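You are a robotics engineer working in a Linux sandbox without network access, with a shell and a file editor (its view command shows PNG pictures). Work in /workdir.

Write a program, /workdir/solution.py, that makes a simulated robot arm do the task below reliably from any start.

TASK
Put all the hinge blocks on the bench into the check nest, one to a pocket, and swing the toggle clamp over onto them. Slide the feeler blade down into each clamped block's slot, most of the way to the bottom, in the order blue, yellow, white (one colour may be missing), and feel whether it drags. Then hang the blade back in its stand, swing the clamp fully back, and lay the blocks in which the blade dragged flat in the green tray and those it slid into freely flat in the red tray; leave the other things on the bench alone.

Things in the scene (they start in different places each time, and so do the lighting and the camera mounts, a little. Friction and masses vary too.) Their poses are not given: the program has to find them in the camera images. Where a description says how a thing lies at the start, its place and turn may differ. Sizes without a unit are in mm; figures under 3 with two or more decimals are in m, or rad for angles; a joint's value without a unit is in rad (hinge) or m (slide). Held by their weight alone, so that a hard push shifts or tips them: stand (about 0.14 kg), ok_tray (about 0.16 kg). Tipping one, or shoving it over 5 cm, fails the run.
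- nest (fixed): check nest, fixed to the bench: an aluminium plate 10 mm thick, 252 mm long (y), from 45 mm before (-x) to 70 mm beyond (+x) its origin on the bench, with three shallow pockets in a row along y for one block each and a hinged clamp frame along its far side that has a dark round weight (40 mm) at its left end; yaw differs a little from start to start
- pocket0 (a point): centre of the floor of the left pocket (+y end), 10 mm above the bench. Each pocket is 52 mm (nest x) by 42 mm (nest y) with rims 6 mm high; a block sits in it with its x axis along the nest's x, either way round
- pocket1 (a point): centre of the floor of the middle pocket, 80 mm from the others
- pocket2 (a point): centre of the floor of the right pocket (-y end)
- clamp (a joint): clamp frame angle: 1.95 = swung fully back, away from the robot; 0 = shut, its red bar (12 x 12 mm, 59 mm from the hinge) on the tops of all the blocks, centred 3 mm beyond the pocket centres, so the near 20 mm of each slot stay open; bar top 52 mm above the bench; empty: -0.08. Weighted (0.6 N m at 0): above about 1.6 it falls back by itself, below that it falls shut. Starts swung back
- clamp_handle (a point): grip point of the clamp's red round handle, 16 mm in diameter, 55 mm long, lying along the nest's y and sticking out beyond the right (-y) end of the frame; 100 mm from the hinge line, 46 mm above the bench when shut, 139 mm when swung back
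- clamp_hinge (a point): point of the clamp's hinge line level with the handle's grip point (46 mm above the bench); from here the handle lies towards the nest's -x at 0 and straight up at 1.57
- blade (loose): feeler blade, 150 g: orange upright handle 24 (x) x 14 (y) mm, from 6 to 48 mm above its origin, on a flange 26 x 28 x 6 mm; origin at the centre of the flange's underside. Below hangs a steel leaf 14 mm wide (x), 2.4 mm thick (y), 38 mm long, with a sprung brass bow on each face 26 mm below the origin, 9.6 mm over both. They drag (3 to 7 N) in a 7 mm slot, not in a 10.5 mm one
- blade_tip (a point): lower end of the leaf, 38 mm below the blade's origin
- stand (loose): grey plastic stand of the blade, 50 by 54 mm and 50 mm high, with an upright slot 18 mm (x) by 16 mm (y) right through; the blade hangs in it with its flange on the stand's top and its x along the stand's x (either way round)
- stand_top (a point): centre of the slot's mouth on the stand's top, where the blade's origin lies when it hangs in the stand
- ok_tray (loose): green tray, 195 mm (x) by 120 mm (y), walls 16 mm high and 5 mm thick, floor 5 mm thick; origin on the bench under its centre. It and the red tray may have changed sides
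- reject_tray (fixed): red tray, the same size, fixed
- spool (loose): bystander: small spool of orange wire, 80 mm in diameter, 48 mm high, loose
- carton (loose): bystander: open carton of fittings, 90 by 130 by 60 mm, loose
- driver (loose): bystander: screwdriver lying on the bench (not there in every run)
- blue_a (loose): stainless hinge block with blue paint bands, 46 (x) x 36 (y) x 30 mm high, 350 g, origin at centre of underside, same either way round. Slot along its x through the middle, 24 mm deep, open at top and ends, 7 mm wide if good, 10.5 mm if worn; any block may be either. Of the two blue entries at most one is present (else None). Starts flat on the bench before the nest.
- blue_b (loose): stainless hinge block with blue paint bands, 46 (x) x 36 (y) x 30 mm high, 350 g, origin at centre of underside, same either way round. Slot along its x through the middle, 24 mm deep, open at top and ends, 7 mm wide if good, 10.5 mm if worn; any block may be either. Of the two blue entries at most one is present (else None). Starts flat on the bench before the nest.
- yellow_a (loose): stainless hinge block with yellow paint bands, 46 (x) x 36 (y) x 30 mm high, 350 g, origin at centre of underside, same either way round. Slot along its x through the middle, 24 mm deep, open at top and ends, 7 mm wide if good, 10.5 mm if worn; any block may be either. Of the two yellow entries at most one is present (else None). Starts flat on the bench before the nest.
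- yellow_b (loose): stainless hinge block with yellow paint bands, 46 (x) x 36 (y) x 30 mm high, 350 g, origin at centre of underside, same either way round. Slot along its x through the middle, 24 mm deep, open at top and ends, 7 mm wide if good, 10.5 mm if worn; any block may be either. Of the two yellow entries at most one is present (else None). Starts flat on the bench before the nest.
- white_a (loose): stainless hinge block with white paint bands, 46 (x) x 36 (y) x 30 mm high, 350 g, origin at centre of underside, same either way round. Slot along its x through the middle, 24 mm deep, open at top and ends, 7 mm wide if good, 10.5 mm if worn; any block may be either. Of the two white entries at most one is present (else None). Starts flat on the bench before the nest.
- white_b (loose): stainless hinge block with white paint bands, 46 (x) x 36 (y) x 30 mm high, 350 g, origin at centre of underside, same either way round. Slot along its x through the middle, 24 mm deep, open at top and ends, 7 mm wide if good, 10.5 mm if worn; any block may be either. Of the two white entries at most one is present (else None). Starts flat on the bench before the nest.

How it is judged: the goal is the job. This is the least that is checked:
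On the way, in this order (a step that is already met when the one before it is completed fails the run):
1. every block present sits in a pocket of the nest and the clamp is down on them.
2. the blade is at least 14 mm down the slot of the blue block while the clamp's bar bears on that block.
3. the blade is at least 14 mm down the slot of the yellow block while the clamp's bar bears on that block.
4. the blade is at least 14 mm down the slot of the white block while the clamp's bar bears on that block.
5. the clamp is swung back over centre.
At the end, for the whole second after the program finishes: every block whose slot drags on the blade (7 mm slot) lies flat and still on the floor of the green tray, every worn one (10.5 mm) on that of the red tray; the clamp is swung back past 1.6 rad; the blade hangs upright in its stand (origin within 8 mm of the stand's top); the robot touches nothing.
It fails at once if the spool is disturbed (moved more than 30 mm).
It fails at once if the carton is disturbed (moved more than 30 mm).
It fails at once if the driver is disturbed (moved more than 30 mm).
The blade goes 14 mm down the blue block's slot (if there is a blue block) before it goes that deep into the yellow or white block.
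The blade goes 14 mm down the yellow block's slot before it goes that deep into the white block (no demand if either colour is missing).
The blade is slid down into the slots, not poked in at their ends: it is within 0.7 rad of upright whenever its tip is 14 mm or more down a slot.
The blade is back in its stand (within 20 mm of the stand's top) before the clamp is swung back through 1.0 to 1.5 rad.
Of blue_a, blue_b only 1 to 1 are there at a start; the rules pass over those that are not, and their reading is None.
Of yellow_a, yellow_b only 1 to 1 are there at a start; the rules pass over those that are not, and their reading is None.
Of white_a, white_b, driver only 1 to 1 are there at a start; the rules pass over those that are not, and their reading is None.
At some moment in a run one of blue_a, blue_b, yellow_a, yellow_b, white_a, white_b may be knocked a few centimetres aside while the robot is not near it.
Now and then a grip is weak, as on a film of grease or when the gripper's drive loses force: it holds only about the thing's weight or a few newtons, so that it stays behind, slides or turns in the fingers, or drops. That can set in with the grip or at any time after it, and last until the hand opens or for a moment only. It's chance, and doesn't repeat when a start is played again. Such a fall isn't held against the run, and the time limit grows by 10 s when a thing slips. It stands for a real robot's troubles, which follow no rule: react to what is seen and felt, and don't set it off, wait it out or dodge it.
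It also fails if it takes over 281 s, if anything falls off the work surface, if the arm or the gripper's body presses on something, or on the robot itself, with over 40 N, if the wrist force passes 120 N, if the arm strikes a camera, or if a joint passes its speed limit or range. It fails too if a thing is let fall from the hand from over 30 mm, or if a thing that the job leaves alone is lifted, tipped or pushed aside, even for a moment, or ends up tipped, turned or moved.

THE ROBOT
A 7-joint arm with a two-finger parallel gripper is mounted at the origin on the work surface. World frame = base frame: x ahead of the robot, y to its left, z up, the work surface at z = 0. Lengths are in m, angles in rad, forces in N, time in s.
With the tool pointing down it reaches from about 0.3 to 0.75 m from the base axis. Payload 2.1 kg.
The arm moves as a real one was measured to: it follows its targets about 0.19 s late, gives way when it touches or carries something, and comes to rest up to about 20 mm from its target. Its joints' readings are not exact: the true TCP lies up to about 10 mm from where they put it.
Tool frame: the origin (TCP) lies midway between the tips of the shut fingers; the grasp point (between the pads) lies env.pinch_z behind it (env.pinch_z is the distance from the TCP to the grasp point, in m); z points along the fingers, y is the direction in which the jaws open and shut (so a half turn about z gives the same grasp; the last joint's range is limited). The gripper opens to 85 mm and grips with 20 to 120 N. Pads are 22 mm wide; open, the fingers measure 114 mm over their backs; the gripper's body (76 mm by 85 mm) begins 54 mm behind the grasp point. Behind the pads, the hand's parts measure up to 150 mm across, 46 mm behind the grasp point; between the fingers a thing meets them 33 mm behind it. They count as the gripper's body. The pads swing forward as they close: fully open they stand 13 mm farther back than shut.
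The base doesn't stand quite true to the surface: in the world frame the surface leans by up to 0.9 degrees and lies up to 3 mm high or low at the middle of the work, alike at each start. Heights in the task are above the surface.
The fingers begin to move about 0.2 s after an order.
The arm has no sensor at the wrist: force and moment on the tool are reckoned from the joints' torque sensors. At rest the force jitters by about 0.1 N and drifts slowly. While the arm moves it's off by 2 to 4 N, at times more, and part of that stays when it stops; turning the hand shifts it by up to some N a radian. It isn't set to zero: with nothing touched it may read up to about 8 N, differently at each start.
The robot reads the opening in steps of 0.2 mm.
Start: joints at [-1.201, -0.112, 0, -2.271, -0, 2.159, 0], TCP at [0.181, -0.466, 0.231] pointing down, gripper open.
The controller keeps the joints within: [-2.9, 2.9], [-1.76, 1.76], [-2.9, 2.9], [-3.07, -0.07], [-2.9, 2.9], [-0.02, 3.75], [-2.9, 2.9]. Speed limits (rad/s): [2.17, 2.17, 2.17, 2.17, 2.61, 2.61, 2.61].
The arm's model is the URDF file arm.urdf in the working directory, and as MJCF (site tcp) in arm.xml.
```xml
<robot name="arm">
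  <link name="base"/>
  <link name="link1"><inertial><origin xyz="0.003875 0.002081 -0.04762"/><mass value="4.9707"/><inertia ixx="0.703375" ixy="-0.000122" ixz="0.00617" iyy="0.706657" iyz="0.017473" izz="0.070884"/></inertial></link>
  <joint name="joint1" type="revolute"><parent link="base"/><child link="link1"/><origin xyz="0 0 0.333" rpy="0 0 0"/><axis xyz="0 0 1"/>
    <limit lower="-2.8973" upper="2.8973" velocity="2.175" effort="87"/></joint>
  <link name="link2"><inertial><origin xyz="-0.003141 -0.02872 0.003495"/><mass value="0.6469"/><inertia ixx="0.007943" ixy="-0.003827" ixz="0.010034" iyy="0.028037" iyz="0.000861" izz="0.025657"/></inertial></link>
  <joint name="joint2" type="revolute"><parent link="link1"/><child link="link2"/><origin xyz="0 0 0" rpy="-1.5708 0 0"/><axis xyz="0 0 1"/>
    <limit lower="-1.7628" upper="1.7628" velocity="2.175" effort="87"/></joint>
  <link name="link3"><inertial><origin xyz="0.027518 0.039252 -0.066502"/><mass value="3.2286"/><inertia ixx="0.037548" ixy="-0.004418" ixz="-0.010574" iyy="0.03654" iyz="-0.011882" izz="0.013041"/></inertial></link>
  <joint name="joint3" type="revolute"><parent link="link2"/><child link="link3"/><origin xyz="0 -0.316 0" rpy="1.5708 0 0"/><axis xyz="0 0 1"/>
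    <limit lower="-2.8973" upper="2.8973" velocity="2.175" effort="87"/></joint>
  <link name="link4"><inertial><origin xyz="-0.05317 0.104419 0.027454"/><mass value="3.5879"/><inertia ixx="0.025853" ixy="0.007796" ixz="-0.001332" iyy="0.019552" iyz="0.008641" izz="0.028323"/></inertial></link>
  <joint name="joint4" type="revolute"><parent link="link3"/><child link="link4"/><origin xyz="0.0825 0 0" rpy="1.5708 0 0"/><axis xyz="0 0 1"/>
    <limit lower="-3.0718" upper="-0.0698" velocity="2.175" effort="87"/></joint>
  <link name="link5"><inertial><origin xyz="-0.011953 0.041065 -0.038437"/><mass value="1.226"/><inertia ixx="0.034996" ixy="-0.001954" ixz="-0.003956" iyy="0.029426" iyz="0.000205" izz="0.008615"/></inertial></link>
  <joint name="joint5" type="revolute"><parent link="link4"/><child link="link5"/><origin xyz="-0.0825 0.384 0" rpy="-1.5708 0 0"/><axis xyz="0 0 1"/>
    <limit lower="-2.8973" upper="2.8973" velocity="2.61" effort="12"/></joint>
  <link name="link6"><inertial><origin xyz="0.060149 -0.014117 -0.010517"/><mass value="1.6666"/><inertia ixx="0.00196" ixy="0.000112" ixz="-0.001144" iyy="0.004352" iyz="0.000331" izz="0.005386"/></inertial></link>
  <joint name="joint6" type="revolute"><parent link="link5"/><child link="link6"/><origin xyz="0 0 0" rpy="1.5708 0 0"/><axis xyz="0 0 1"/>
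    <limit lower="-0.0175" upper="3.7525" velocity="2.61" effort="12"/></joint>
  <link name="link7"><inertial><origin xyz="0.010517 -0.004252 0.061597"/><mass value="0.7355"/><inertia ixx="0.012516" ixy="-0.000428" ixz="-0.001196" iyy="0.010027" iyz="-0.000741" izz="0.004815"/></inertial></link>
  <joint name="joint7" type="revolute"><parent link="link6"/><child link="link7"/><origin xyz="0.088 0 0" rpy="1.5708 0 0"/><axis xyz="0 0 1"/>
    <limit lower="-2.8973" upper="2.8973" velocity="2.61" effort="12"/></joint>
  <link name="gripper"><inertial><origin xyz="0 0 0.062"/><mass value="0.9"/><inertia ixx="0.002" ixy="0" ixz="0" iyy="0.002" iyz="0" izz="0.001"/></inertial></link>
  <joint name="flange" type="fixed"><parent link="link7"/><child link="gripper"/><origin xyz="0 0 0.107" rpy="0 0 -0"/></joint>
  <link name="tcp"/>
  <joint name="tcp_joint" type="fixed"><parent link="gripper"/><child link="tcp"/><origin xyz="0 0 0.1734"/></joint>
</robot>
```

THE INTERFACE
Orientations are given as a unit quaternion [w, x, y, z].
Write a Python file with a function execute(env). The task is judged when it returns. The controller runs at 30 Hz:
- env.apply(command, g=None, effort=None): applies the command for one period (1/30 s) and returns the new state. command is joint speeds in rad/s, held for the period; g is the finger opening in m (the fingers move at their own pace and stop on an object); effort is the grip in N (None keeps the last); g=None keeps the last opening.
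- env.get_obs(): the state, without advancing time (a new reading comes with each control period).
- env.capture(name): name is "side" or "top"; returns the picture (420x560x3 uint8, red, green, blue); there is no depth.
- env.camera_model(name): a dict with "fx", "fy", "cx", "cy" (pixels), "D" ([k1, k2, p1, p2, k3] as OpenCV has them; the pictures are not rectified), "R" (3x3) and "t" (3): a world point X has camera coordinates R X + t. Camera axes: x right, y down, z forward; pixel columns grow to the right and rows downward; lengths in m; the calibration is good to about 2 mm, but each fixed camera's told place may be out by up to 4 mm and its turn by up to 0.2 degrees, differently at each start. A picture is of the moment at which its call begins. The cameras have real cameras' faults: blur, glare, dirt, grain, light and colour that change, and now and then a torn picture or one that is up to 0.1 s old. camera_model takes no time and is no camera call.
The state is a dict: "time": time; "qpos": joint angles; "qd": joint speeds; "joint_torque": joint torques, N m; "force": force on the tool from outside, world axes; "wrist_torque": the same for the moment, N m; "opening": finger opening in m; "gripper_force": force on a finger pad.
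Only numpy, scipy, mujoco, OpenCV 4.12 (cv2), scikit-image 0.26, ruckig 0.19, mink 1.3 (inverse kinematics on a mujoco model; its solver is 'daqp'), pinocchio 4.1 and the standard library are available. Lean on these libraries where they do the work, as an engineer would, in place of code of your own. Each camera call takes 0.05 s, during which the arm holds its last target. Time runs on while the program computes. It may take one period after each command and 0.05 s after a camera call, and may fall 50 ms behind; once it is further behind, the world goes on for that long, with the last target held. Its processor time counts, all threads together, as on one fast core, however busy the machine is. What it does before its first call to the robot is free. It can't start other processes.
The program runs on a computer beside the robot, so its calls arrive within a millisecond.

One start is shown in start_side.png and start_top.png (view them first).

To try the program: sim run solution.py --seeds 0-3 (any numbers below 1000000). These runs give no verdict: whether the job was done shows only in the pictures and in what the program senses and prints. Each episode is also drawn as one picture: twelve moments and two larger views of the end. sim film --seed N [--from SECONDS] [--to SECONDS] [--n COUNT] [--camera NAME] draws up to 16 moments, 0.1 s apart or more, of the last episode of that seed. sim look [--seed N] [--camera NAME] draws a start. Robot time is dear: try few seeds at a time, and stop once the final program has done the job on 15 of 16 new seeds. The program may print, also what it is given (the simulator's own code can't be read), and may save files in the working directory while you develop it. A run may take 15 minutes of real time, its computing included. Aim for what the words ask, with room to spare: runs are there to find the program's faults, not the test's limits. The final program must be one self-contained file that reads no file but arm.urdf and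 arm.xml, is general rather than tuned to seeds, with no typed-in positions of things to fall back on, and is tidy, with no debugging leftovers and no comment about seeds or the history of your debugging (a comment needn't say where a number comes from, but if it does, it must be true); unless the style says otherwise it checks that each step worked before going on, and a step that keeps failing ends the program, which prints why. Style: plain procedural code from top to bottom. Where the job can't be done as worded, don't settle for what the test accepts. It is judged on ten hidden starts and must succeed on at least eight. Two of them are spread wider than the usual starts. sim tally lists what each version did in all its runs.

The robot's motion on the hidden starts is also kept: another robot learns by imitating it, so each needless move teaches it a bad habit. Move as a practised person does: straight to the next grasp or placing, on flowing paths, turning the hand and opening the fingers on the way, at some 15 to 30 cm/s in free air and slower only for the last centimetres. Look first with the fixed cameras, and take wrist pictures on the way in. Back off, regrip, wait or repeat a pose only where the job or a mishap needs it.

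```bash
cd /workdir; ls -la; cat arm.xml; sim --help; nproc
```

View /workdir/start_side.png

View /workdir/start_top.png

```text
total 680
drwxr-xr-x  3 agent agent   4096 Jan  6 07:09 .
drwxr-xr-x 23 root  root    4096 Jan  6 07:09 ..
-rw-r--r--  1 agent agent   3563 Jan  1  1970 arm.urdf
-rw-r--r--  1 agent agent   2533 Jan  1  1970 arm.xml
drwxr-xr-x  2 agent agent   4096 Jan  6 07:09 pics
-rw-r--r--  1 agent agent 339203 Jan  1  1970 start_side.png
-rw-r--r--  1 agent agent 333604 Jan  1  1970 start_top.png
<mujoco model="arm">
  <compiler angle="radian" eulerseq="XYZ"/>
  <worldbody>
    <body name="link1" pos="0 0 0.333" euler="0 0 0">
      <joint name="joint1" axis="0 0 1" range="-2.8973 2.8973" armature="0.159"/>
      <inertial pos="0.003875 0.002081 -0.04762" mass="4.9707" fullinertia="0.703375 0.706657 0.070884 -0.000122 0.00617 0.017473"/>
      <body name="link2" pos="0 0 0" euler="-1.5708 0 0">
        <joint name="joint2" axis="0 0 1" range="-1.7628 1.7628" armature="0.119"/>
        <inertial pos="-0.003141 -0.02872 0.003495" mass="0.6469" fullinertia="0.007943 0.028037 0.025657 -0.003827 0.010034 0.000861"/>
        <body name="link3" pos="0 -0.316 0" euler="1.5708 0 0">
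          <joint name="joint3" axis="0 0 1" range="-2.8973 2.8973" armature="0.101"/>
          <inertial pos="0.027518 0.039252 -0.066502" mass="3.2286" fullinertia="0.037548 0.03654 0.013041 -0.004418 -0.010574 -0.011882"/>
          <body name="link4" pos="0.0825 0 0" euler="1.5708 0 0">
            <joint name="joint4" axis="0 0 1" range="-3.0718 -0.0698" armature="0.0946"/>
            <inertial pos="-0.05317 0.104419 0.027454" mass="3.5879" fullinertia="0.025853 0.019552 0.028323 0.007796 -0.001332 0.008641"/>
            <body name="link5" pos="-0.0825 0.384 0" euler="-1.5708 0 0">
              <joint name="joint5" axis="0 0 1" range="-2.8973 2.8973" armature="0.0529"/>
              <inertial pos="-0.011953 0.041065 -0.038437" mass="1.226" fullinertia="0.034996 0.029426 0.008615 -0.001954 -0.003956 0.000205"/>
              <body name="link6" pos="0 0 0" euler="1.5708 0 0">
                <joint name="joint6" axis="0 0 1" range="-0.0175 3.7525" armature="0.0323"/>
                <inertial pos="0.060149 -0.014117 -0.010517" mass="1.6666" fullinertia="0.00196 0.004352 0.005386 0.000112 -0.001144 0.000331"/>
                <body name="link7" pos="0.088 0 0" euler="1.5708 0 0">
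                  <joint name="joint7" axis="0 0 1" range="-2.8973 2.8973" armature="0.027"/>
                  <inertial pos="0.010517 -0.004252 0.061597" mass="0.7355" fullinertia="0.012516 0.010027 0.004815 -0.000428 -0.001196 -0.000741"/>
                  <body name="gripper" pos="0 0 0.107" euler="0 0 -0">
                    <inertial pos="0 0 0.062" mass="0.9" diaginertia="0.002 0.002 0.001"/>
                    <site name="tcp" pos="0 0 0.1734"/>
                  </body>
                </body>
              </body>
            </body>
          </body>
        </body>
      </body>
    </body>
  </worldbody>
</mujoco>usage: sim [-h] {run,look,film,tally} ...

positional arguments:
  {run,look,film,tally}

options:
  -h, --help            show this help message and exit
4
```

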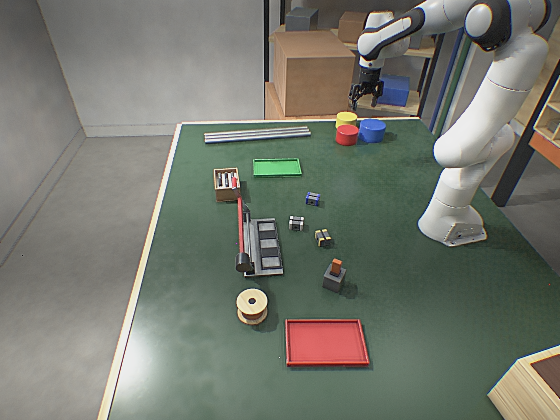

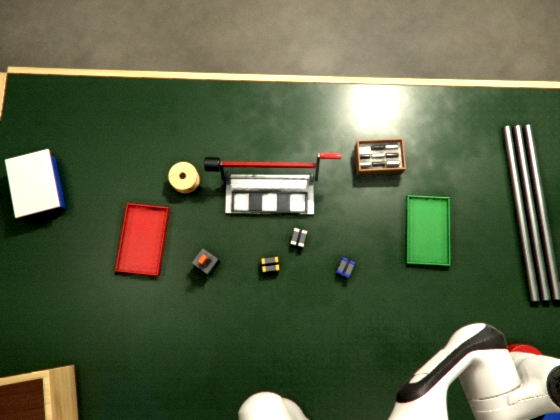

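```bash
cd /workdir; sim run -h; sim look -h; sim film -h; sim tally -h; ls pics; python3 -c "
import cv2
for n in ['top','side']:
    im=cv2.imread(f'start_{n}.png')
    c=im[130:310,100:400] if n=='top' else im[150:380,190:390]
    cv2.imwrite(f'/tmp/{n}_z.png',cv2.resize(c,None,fx=4.5,fy=4.5,interpolation=cv2.INTER_CUBIC))
"; python3 -c "import matplotlib; print(matplotlib.__version__)"; python3 -V
```

View /tmp/top_z.png

View /tmp/side_z.png

```text
usage: sim run [-h] [--seeds SEEDS] [--film] program

positional arguments:
  program

options:
  -h, --help     show this help message and exit
  --seeds SEEDS
  --film
usage: sim look [-h] [--seed SEED] [--camera CAMERA]

options:
  -h, --help       show this help message and exit
  --seed SEED
  --camera CAMERA
usage: sim film [-h] [--seed SEED] [--from START] [--to STOP] [--n N]
                [--camera CAMERA]

options:
  -h, --help       show this help message and exit
  --seed SEED
  --from START
  --to STOP
  --n N
  --camera CAMERA
usage: sim tally [-h] [program]

positional arguments:
  program

options:
  -h, --help  show this help message and exit
Python 3.13.15
Traceback (most recent call last):
  File "<string>", line 1, in <module>
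    import matplotlib; print(matplotlib.__version__)
    ^^^^^^^^^^^^^^^^^
ModuleNotFoundError: No module named 'matplotlib'
```

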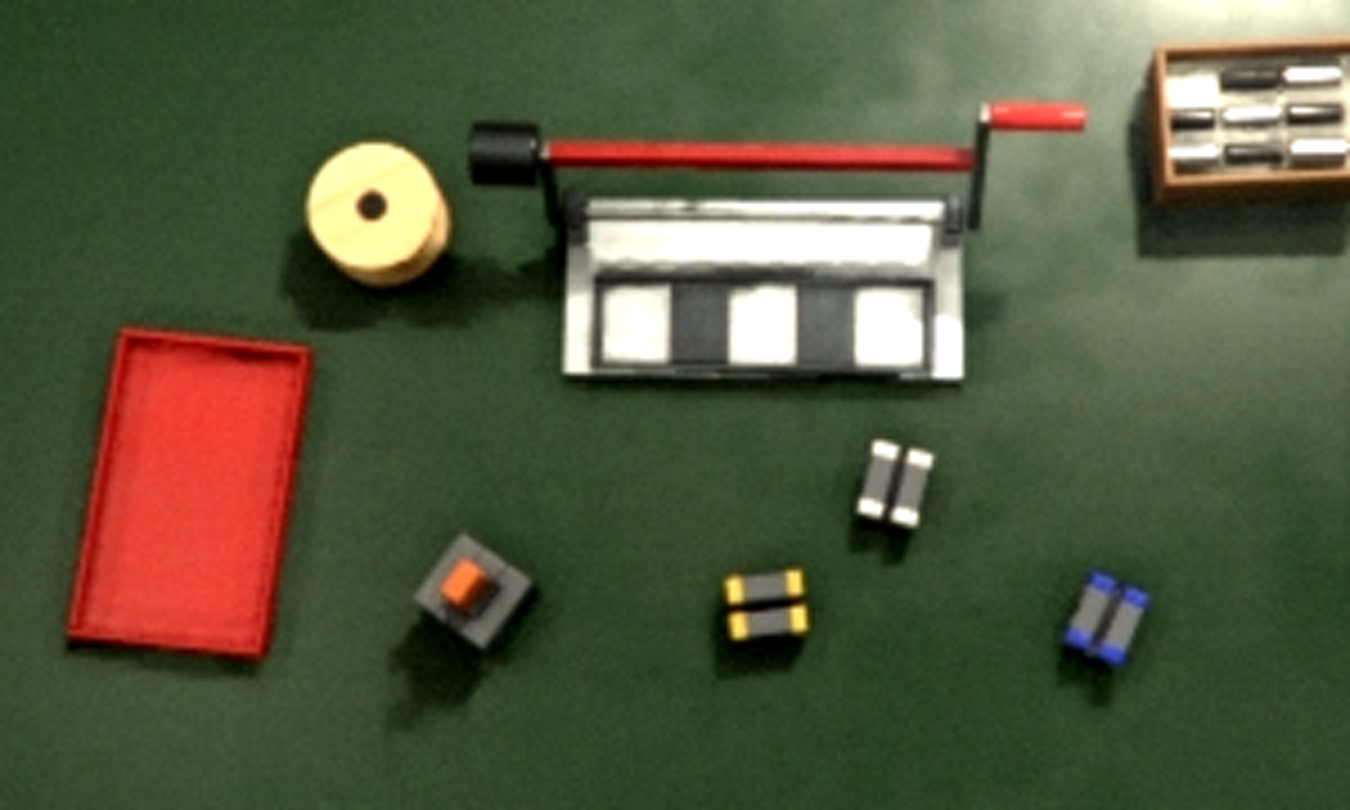

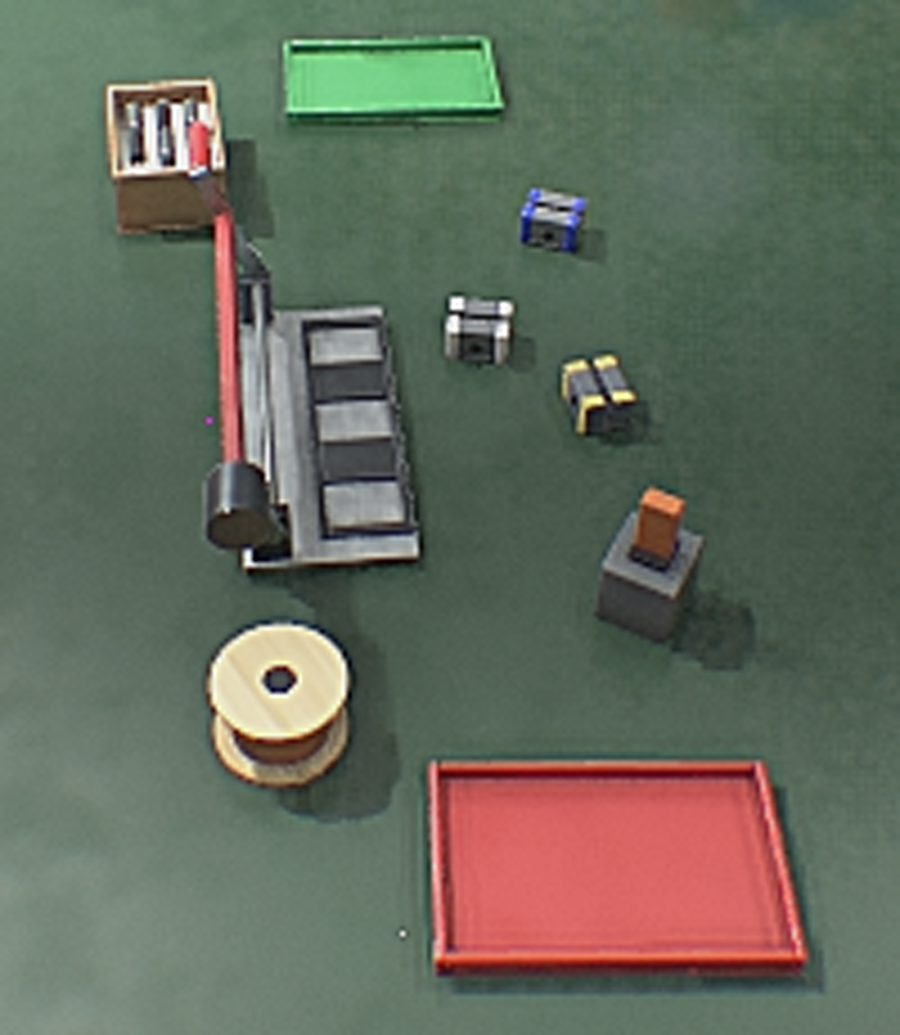

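```bash
cd /workdir; mkdir -p data; cat > grab.py <<'E'
import numpy as np, pickle, time, os
def execute(env):
    o=env.get_obs()
    d={'obs':o,'pinch':env.pinch_z,'cam':{n:env.camera_model(n) for n in('top','side')},'top':[],'side':[]}
    for i in range(3):
        for n in('top','side'): d[n].append(env.capture(n))
    print(env.pinch_z,o,d['cam'])
    pickle.dump(d,open(f'data/g_{time.time_ns()}.pkl','wb'))
E
time sim run grab.py --seeds 0-1; ls data pics
```

```text
seed 0: ran (1.6 s)
  peaks (forces smoothed over 0.04 s; joint_speed as a share of its limit): {'wrist_N': 0.06, 'joint_speed': 0.0}
  printed:
    0.0187 {'time': 0.0, 'qpos': array([-1.20100668e+00, -1.05859077e-01,  1.29835759e-05, -2.27475270e+00,
           -1.53791785e-07,  2.15892488e+00,  1.29959870e-05]), 'qd': array([-2.81741793e-03, -1.09906302e-03, -1.74242744e-03,  7.53486124e-05,
            1.65096615e-03,  3.63042596e-03,  5.41014028e-04]), 'joint_torque': array([ -1.06764668, -28.65705585,  -1.13492552,  24.94263415,
             0.30668988,   3.1974954 ,   0.11509477]), 'force': array([ 1.81796473,  1.46487144, -2.32421173]), 'wrist_torque': array([ 0.22798205, -0.1958594 ,  0.05382716]), 'gripper_force': 0.0, 'opening': 0.085332} {'top': {'fx': 535.85, 'fy': 535.85, 'cx': 279.5, 'cy': 207.28333333333333, 'D': array([0.0297, 0.    , 0.    , 0.    , 0.    ]), 'R': array([[-0.02051842, -0.9997865 , -0.00243965],
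           [-0.9789884 ,  0.02058663, -0.20287412],
           [ 0.20288103, -0.00177427, -0.97920179]]), 't': array([0.01374881, 0.57145879, 1.42009164])}, 'side': {'fx': 361.4508333333334, 'fy': 361.4508333333334, 'cx': 279.5, 'cy': 209.5, 'D': array([-0.,  0.,  0.,  0.,  0.]), 'R': array([[-0.99617543,  0.08498263,  0.02030921],
           [ 0.03838861,  0.63448414, -0.77198199],
           [-0.07849093, -0.76824985, -0.63531987]]), 't': array([0.55954442, 0.05925004, 1.25736662])}}
seed 1: ran (1.6 s)
  peaks (forces smoothed over 0.04 s; joint_speed as a share of its limit): {'wrist_N': 0.06, 'joint_speed': 0.0}
  printed:
    0.0187 {'time': 0.0, 'qpos': array([-1.20099843e+00, -1.05851515e-01,  1.47533148e-06, -2.27476092e+00,
            2.17731649e-06,  2.15894671e+00, -3.31483142e-06]), 'qd': array([-2.40543221e-03, -5.27668013e-05,  3.63272644e-03,  2.51263593e-03,
            2.00461747e-03,  1.49189843e-03,  1.34816915e-03]), 'joint_torque': array([ 8.18263532e-01, -2.78456389e+01,  7.42711523e-01,  2.32131310e+01,
            6.48223924e-01,  2.54382082e+00,  1.23032149e-02]), 'force': array([-0.34248925, -2.84333701, -0.63836641]), 'wrist_torque': array([-0.02151707,  0.00095816, -0.03739316]), 'gripper_force': 0.0, 'opening': 0.085332} {'top': {'fx': 535.85, 'fy': 535.85, 'cx': 279.5, 'cy': 207.28333333333333, 'D': array([0.0297, 0.    , 0.    , 0.    , 0.    ]), 'R': array([[-3.63488334e-02, -9.99302816e-01, -8.52313356e-03],
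           [-9.77286597e-01,  3.73272514e-02, -2.08608686e-01],
           [ 2.08781393e-01,  7.46861804e-04, -9.77962050e-01]]), 't': array([0.03666364, 0.56936078, 1.44194542])}, 'side': {'fx': 361.4508333333334, 'fy': 361.4508333333334, 'cx': 279.5, 'cy': 209.5, 'D': array([-0.,  0.,  0.,  0.,  0.]), 'R': array([[-0.99319988,  0.11575696, -0.01242259],
           [ 0.08376441,  0.63641378, -0.76678617],
           [-0.08085493, -0.7626125 , -0.6417824 ]]), 't': array([0.55584644, 0.02521919, 1.27948377])}}
2 run
data:
g_1799219510173568377.pkl
g_1799219510449913214.pkl

pics:

real	0m4.621s
user	0m0.020s
sys	0m0.013s
```

```bash
cd /workdir; sed -i '/print(env/d' grab.py; rm data/*; for s in $(seq 0 23); do sim run grab.py --seeds $s >/dev/null; mv data/g_*.pkl data/s$s.pkl; done; ls data pics; python3 -c "
import pickle,cv2,numpy as np
for k in range(2):
  ims=[pickle.load(open(f'data/s{s}.pkl','rb'))['top'][0][70:340,60:500,::-1] for s in range(12*k,12*k+12)]
  cv2.imwrite(f'/tmp/m{k}.png',np.vstack([np.hstack(ims[i:i+3]) for i in range(0,12,3)]))
ims=[pickle.load(open(f'data/s{s}.pkl','rb'))['side'][0][100:420,130:460,::-1] for s in range(12)]
cv2.imwrite(f'/tmp/m2.png',np.vstack([np.hstack(ims[i:i+4]) for i in range(0,12,4)]))
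"
```

View /tmp/m0.png

View /tmp/m1.png

View /tmp/m2.png

```text
data:
s0.pkl
s1.pkl
s10.pkl
s11.pkl
s12.pkl
s13.pkl
s14.pkl
s15.pkl
s16.pkl
s17.pkl
s18.pkl
s19.pkl
s2.pkl
s20.pkl
s21.pkl
s22.pkl
s23.pkl
s3.pkl
s4.pkl
s5.pkl
s6.pkl
s7.pkl
s8.pkl
s9.pkl

pics:
```

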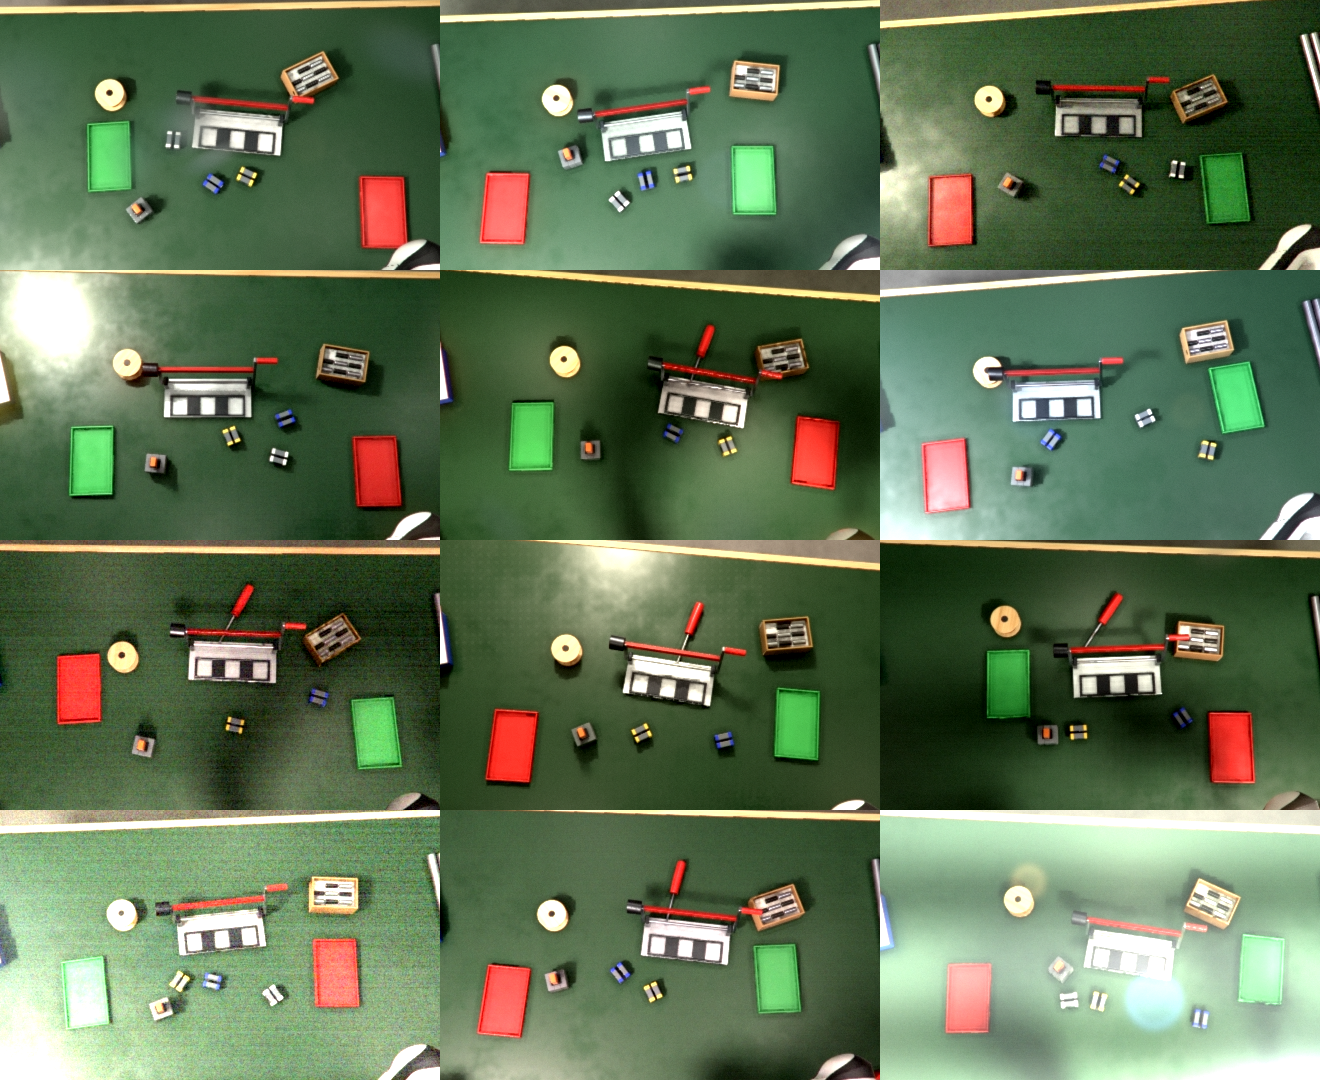

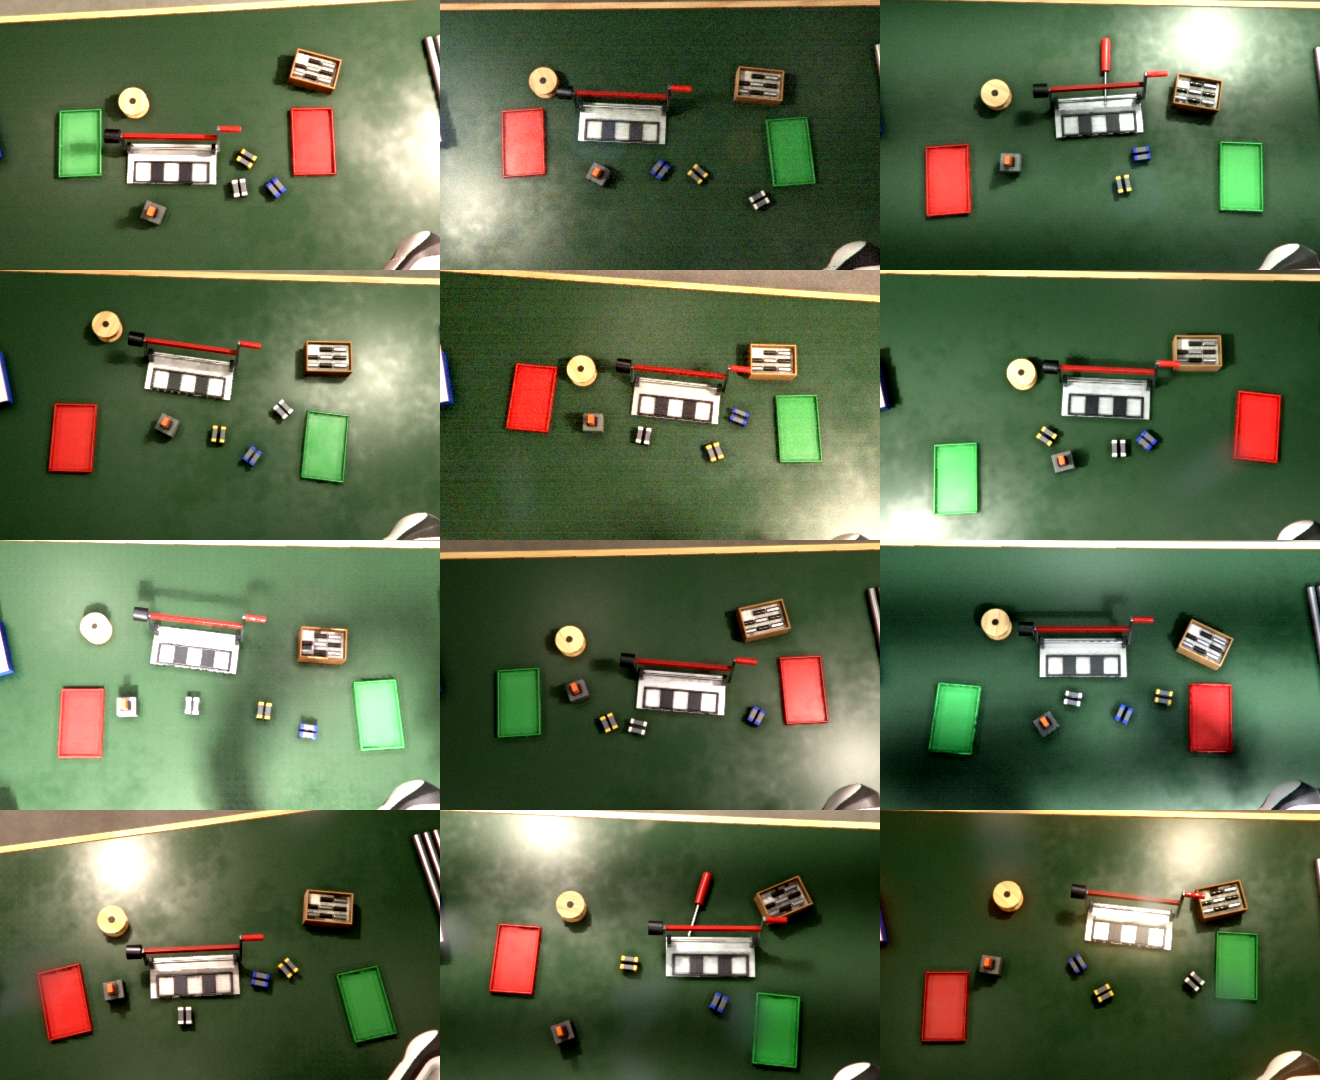

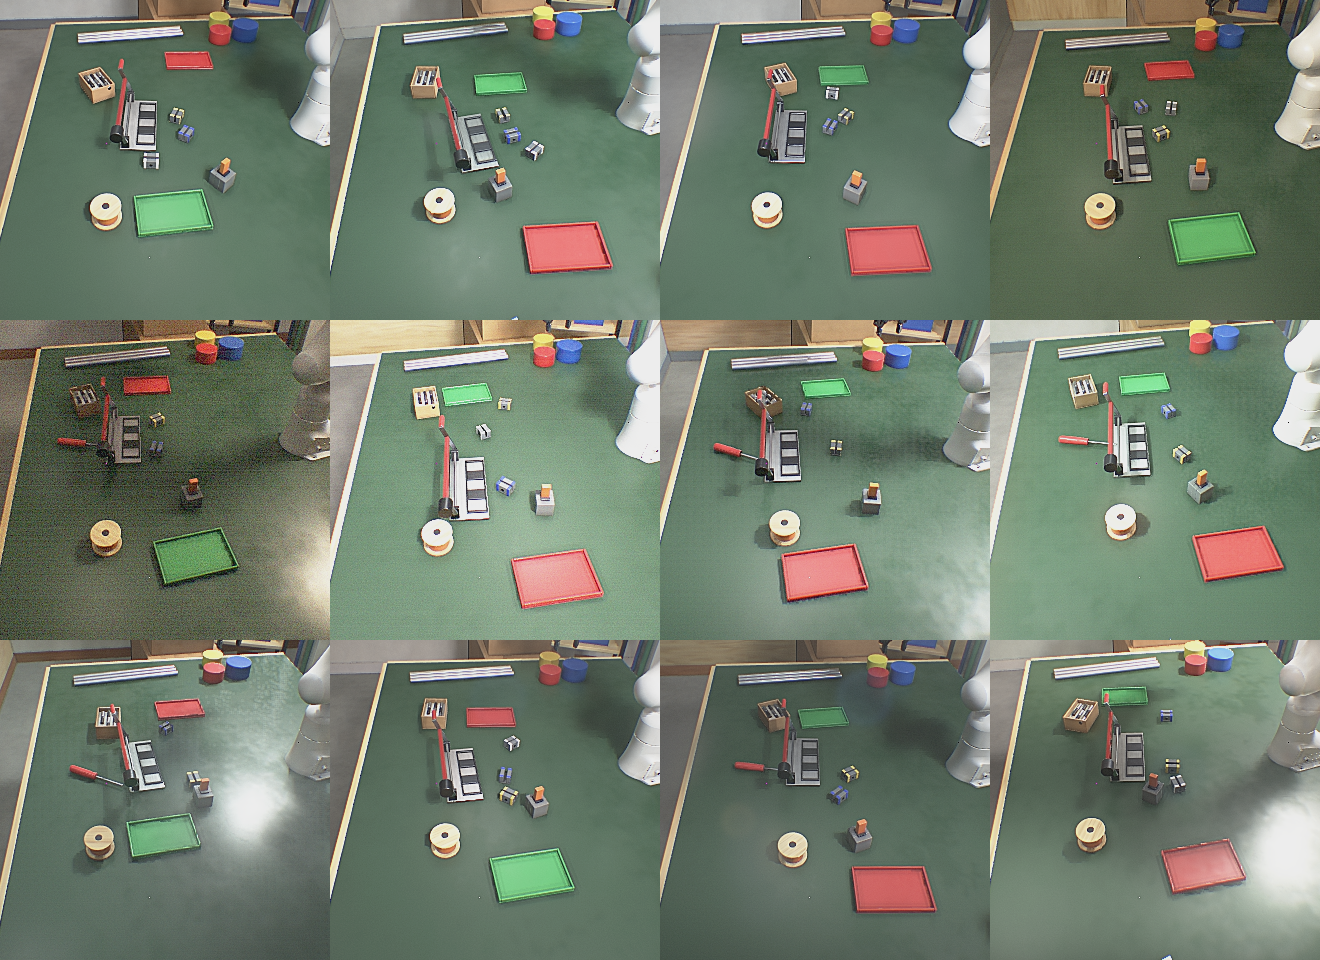

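```bash
cd /workdir; cat > sysid.py <<'E'
import numpy as np, pickle, time, mujoco
from scipy.spatial.transform import Rotation as Rot
m=mujoco.MjModel.from_xml_path('arm.xml'); d=mujoco.MjData(m)
def fk(q):
    d.qpos[:]=q; mujoco.mj_kinematics(m,d); mujoco.mj_comPos(m,d)
    J=np.zeros((6,7)); mujoco.mj_jacSite(m,d,J[:3],J[3:],0)
    return d.site_xpos[0].copy(), d.site_xmat[0].reshape(3,3).copy(), J
def down(y): return Rot.from_euler('z',y).as_matrix()@np.diag([1,-1,-1.])
def ik(p,R,q):
    q=q.copy()
    for i in range(30):
        p0,R0,J=fk(q); e=np.r_[p-p0,Rot.from_matrix(R@R0.T).as_rotvec(),-q[2]]
        q+=np.linalg.solve(np.vstack([J,np.eye(7)[2]]),e)*(0.5 if i<5 else 1)
    return q
def execute(env):
    o=env.get_obs(); T=o['qpos'].copy(); log=[]; pics=[]
    def step(t,g=None):
        nonlocal T
        o=env.apply((t-T)*30,g); T=t.copy(); log.append(dict(o,T=T.copy())); return o
    def go(p,y,dur,g=None,wait=1.0):
        q1=ik(np.array(p),down(y),T); q0=T.copy(); n=int(dur*30)
        for i in range(1,n+1):
            s=i/n; step(q0+(q1-q0)*(10*s**3-15*s**4+6*s**5),g)
        for i in range(int(wait*30)): step(T,g)
    def pic(): pics.append(dict(obs=env.get_obs(),top=env.capture('top'),side=env.capture('side')))
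    pic()
    go([.42,-.1,.2],0,2.5); pic()
    go([.42,.1,.15],0.8,1.5,g=.036); pic()
    go([.5,0,.07],0,1.5); pic()
    go([.45,0,.15],-1.57,1.8,g=0.); pic()
    go([.45,0,.15],0,1.5,g=.06)
    # steps per joint
    for j in range(7):
        for s in (.04,-.04):
            t=T.copy(); t[j]+=s
            step((t+T)/2)
            for i in range(20): step(t)
    # slow sines
    q0=T.copy()
    for i in range(300):
        step(q0+0.05*np.sin(2*np.pi*i/30*np.array([.2,.3,.25,.35,.3,.4,.2]))*np.array([1,1,1,1,2,2,3]))
    pickle.dump(dict(log=log,pics=pics,cam={n:env.camera_model(n) for n in('top','side')}),open(f'data/id_{time.time_ns()}.pkl','wb'))
E
sim run sysid.py --seeds 0; mv data/id_*.pkl data/id0.pkl; ls pics
cat > plot.py <<'E'
import numpy as np, cv2
COL=[(200,0,0),(0,140,0),(0,0,220),(0,0,0),(200,0,200),(0,160,200),(150,150,0)]
def plot(panels,fn='/tmp/p.png',W=1400,H=170):
    out=[]
    for name,t,Y in panels:
        Y=np.asarray(Y,float).reshape(len(t),-1); t=np.asarray(t)
        im=np.full((H,W,3),255,np.uint8); lo,hi=np.nanmin(Y),np.nanmax(Y)+1e-9
        X=lambda t_:(50+(t_-t.min())/(t.max()-t.min())*(W-60))
        V=lambda y:(H-15-(y-lo)/(hi-lo)*(H-30))
        st=10**np.floor(np.log10(hi-lo)); st=st/5 if (hi-lo)/st<1.6 else st/2 if (hi-lo)/st<4 else st
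        for y in np.arange(np.ceil(lo/st)*st,hi,st):
            cv2.line(im,(50,int(V(y))),(W,int(V(y))),(225,225,225)); cv2.putText(im,f'{y:.4g}' if abs(y)>1e-9 else '0',(0,int(V(y))+4),0,.38,(0,0,0))
        ts=10**np.floor(np.log10((t.max()-t.min())/4))
        for x in np.arange(np.ceil(t.min()/ts)*ts,t.max(),ts):
            cv2.line(im,(int(X(x)),0),(int(X(x)),H),(225,225,225)); cv2.putText(im,f'{x:.4g}',(int(X(x)),H-2),0,.35,(0,0,0))
        for k in range(Y.shape[1]):
            cv2.polylines(im,[np.int32(np.c_[X(t),V(Y[:,k])]*16)],False,COL[k%7],1,cv2.LINE_AA,4)
        cv2.putText(im,name,(55,12),0,.45,(0,0,0)); out.append(im)
    cv2.imwrite(fn,np.vstack(out))
E
python3 -c "
import pickle,numpy as np,cv2
from plot import plot
D=pickle.load(open('data/id0.pkl','rb')); L=D['log']; g=lambda k:np.array([l[k] for l in L])
t=g('time'); plot([(f'j{j}',t,np.c_[g('T')[:,j]-g('qpos')[:,j],g('qd')[:,j]*.19].clip(-.07,.07)) for j in range(7)]+[('F',t,g('force')),('op',t,g('opening'))],H=140)
r=[np.hstack([cv2.resize(p['top'][90:330,160:400],None,fx=2,fy=2),cv2.resize(p['side'][60:300,180:420],None,fx=2,fy=2)]) for p in D['pics'][1:]]
cv2.imwrite('/tmp/a.png',np.vstack([np.hstack(r[:2]),np.hstack(r[2:])])[:,:,::-1])
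"
```

View /tmp/p.png

View /tmp/a.png

```text
seed 0: ran (35.4 s)
  peaks (forces smoothed over 0.04 s; joint_speed as a share of its limit): {'wrist_N': 1.64, 'joint_speed': 0.72}
seed 0 drawn, picture: /workdir/pics/film_27_0.png
1 run
film_27_0.png
```

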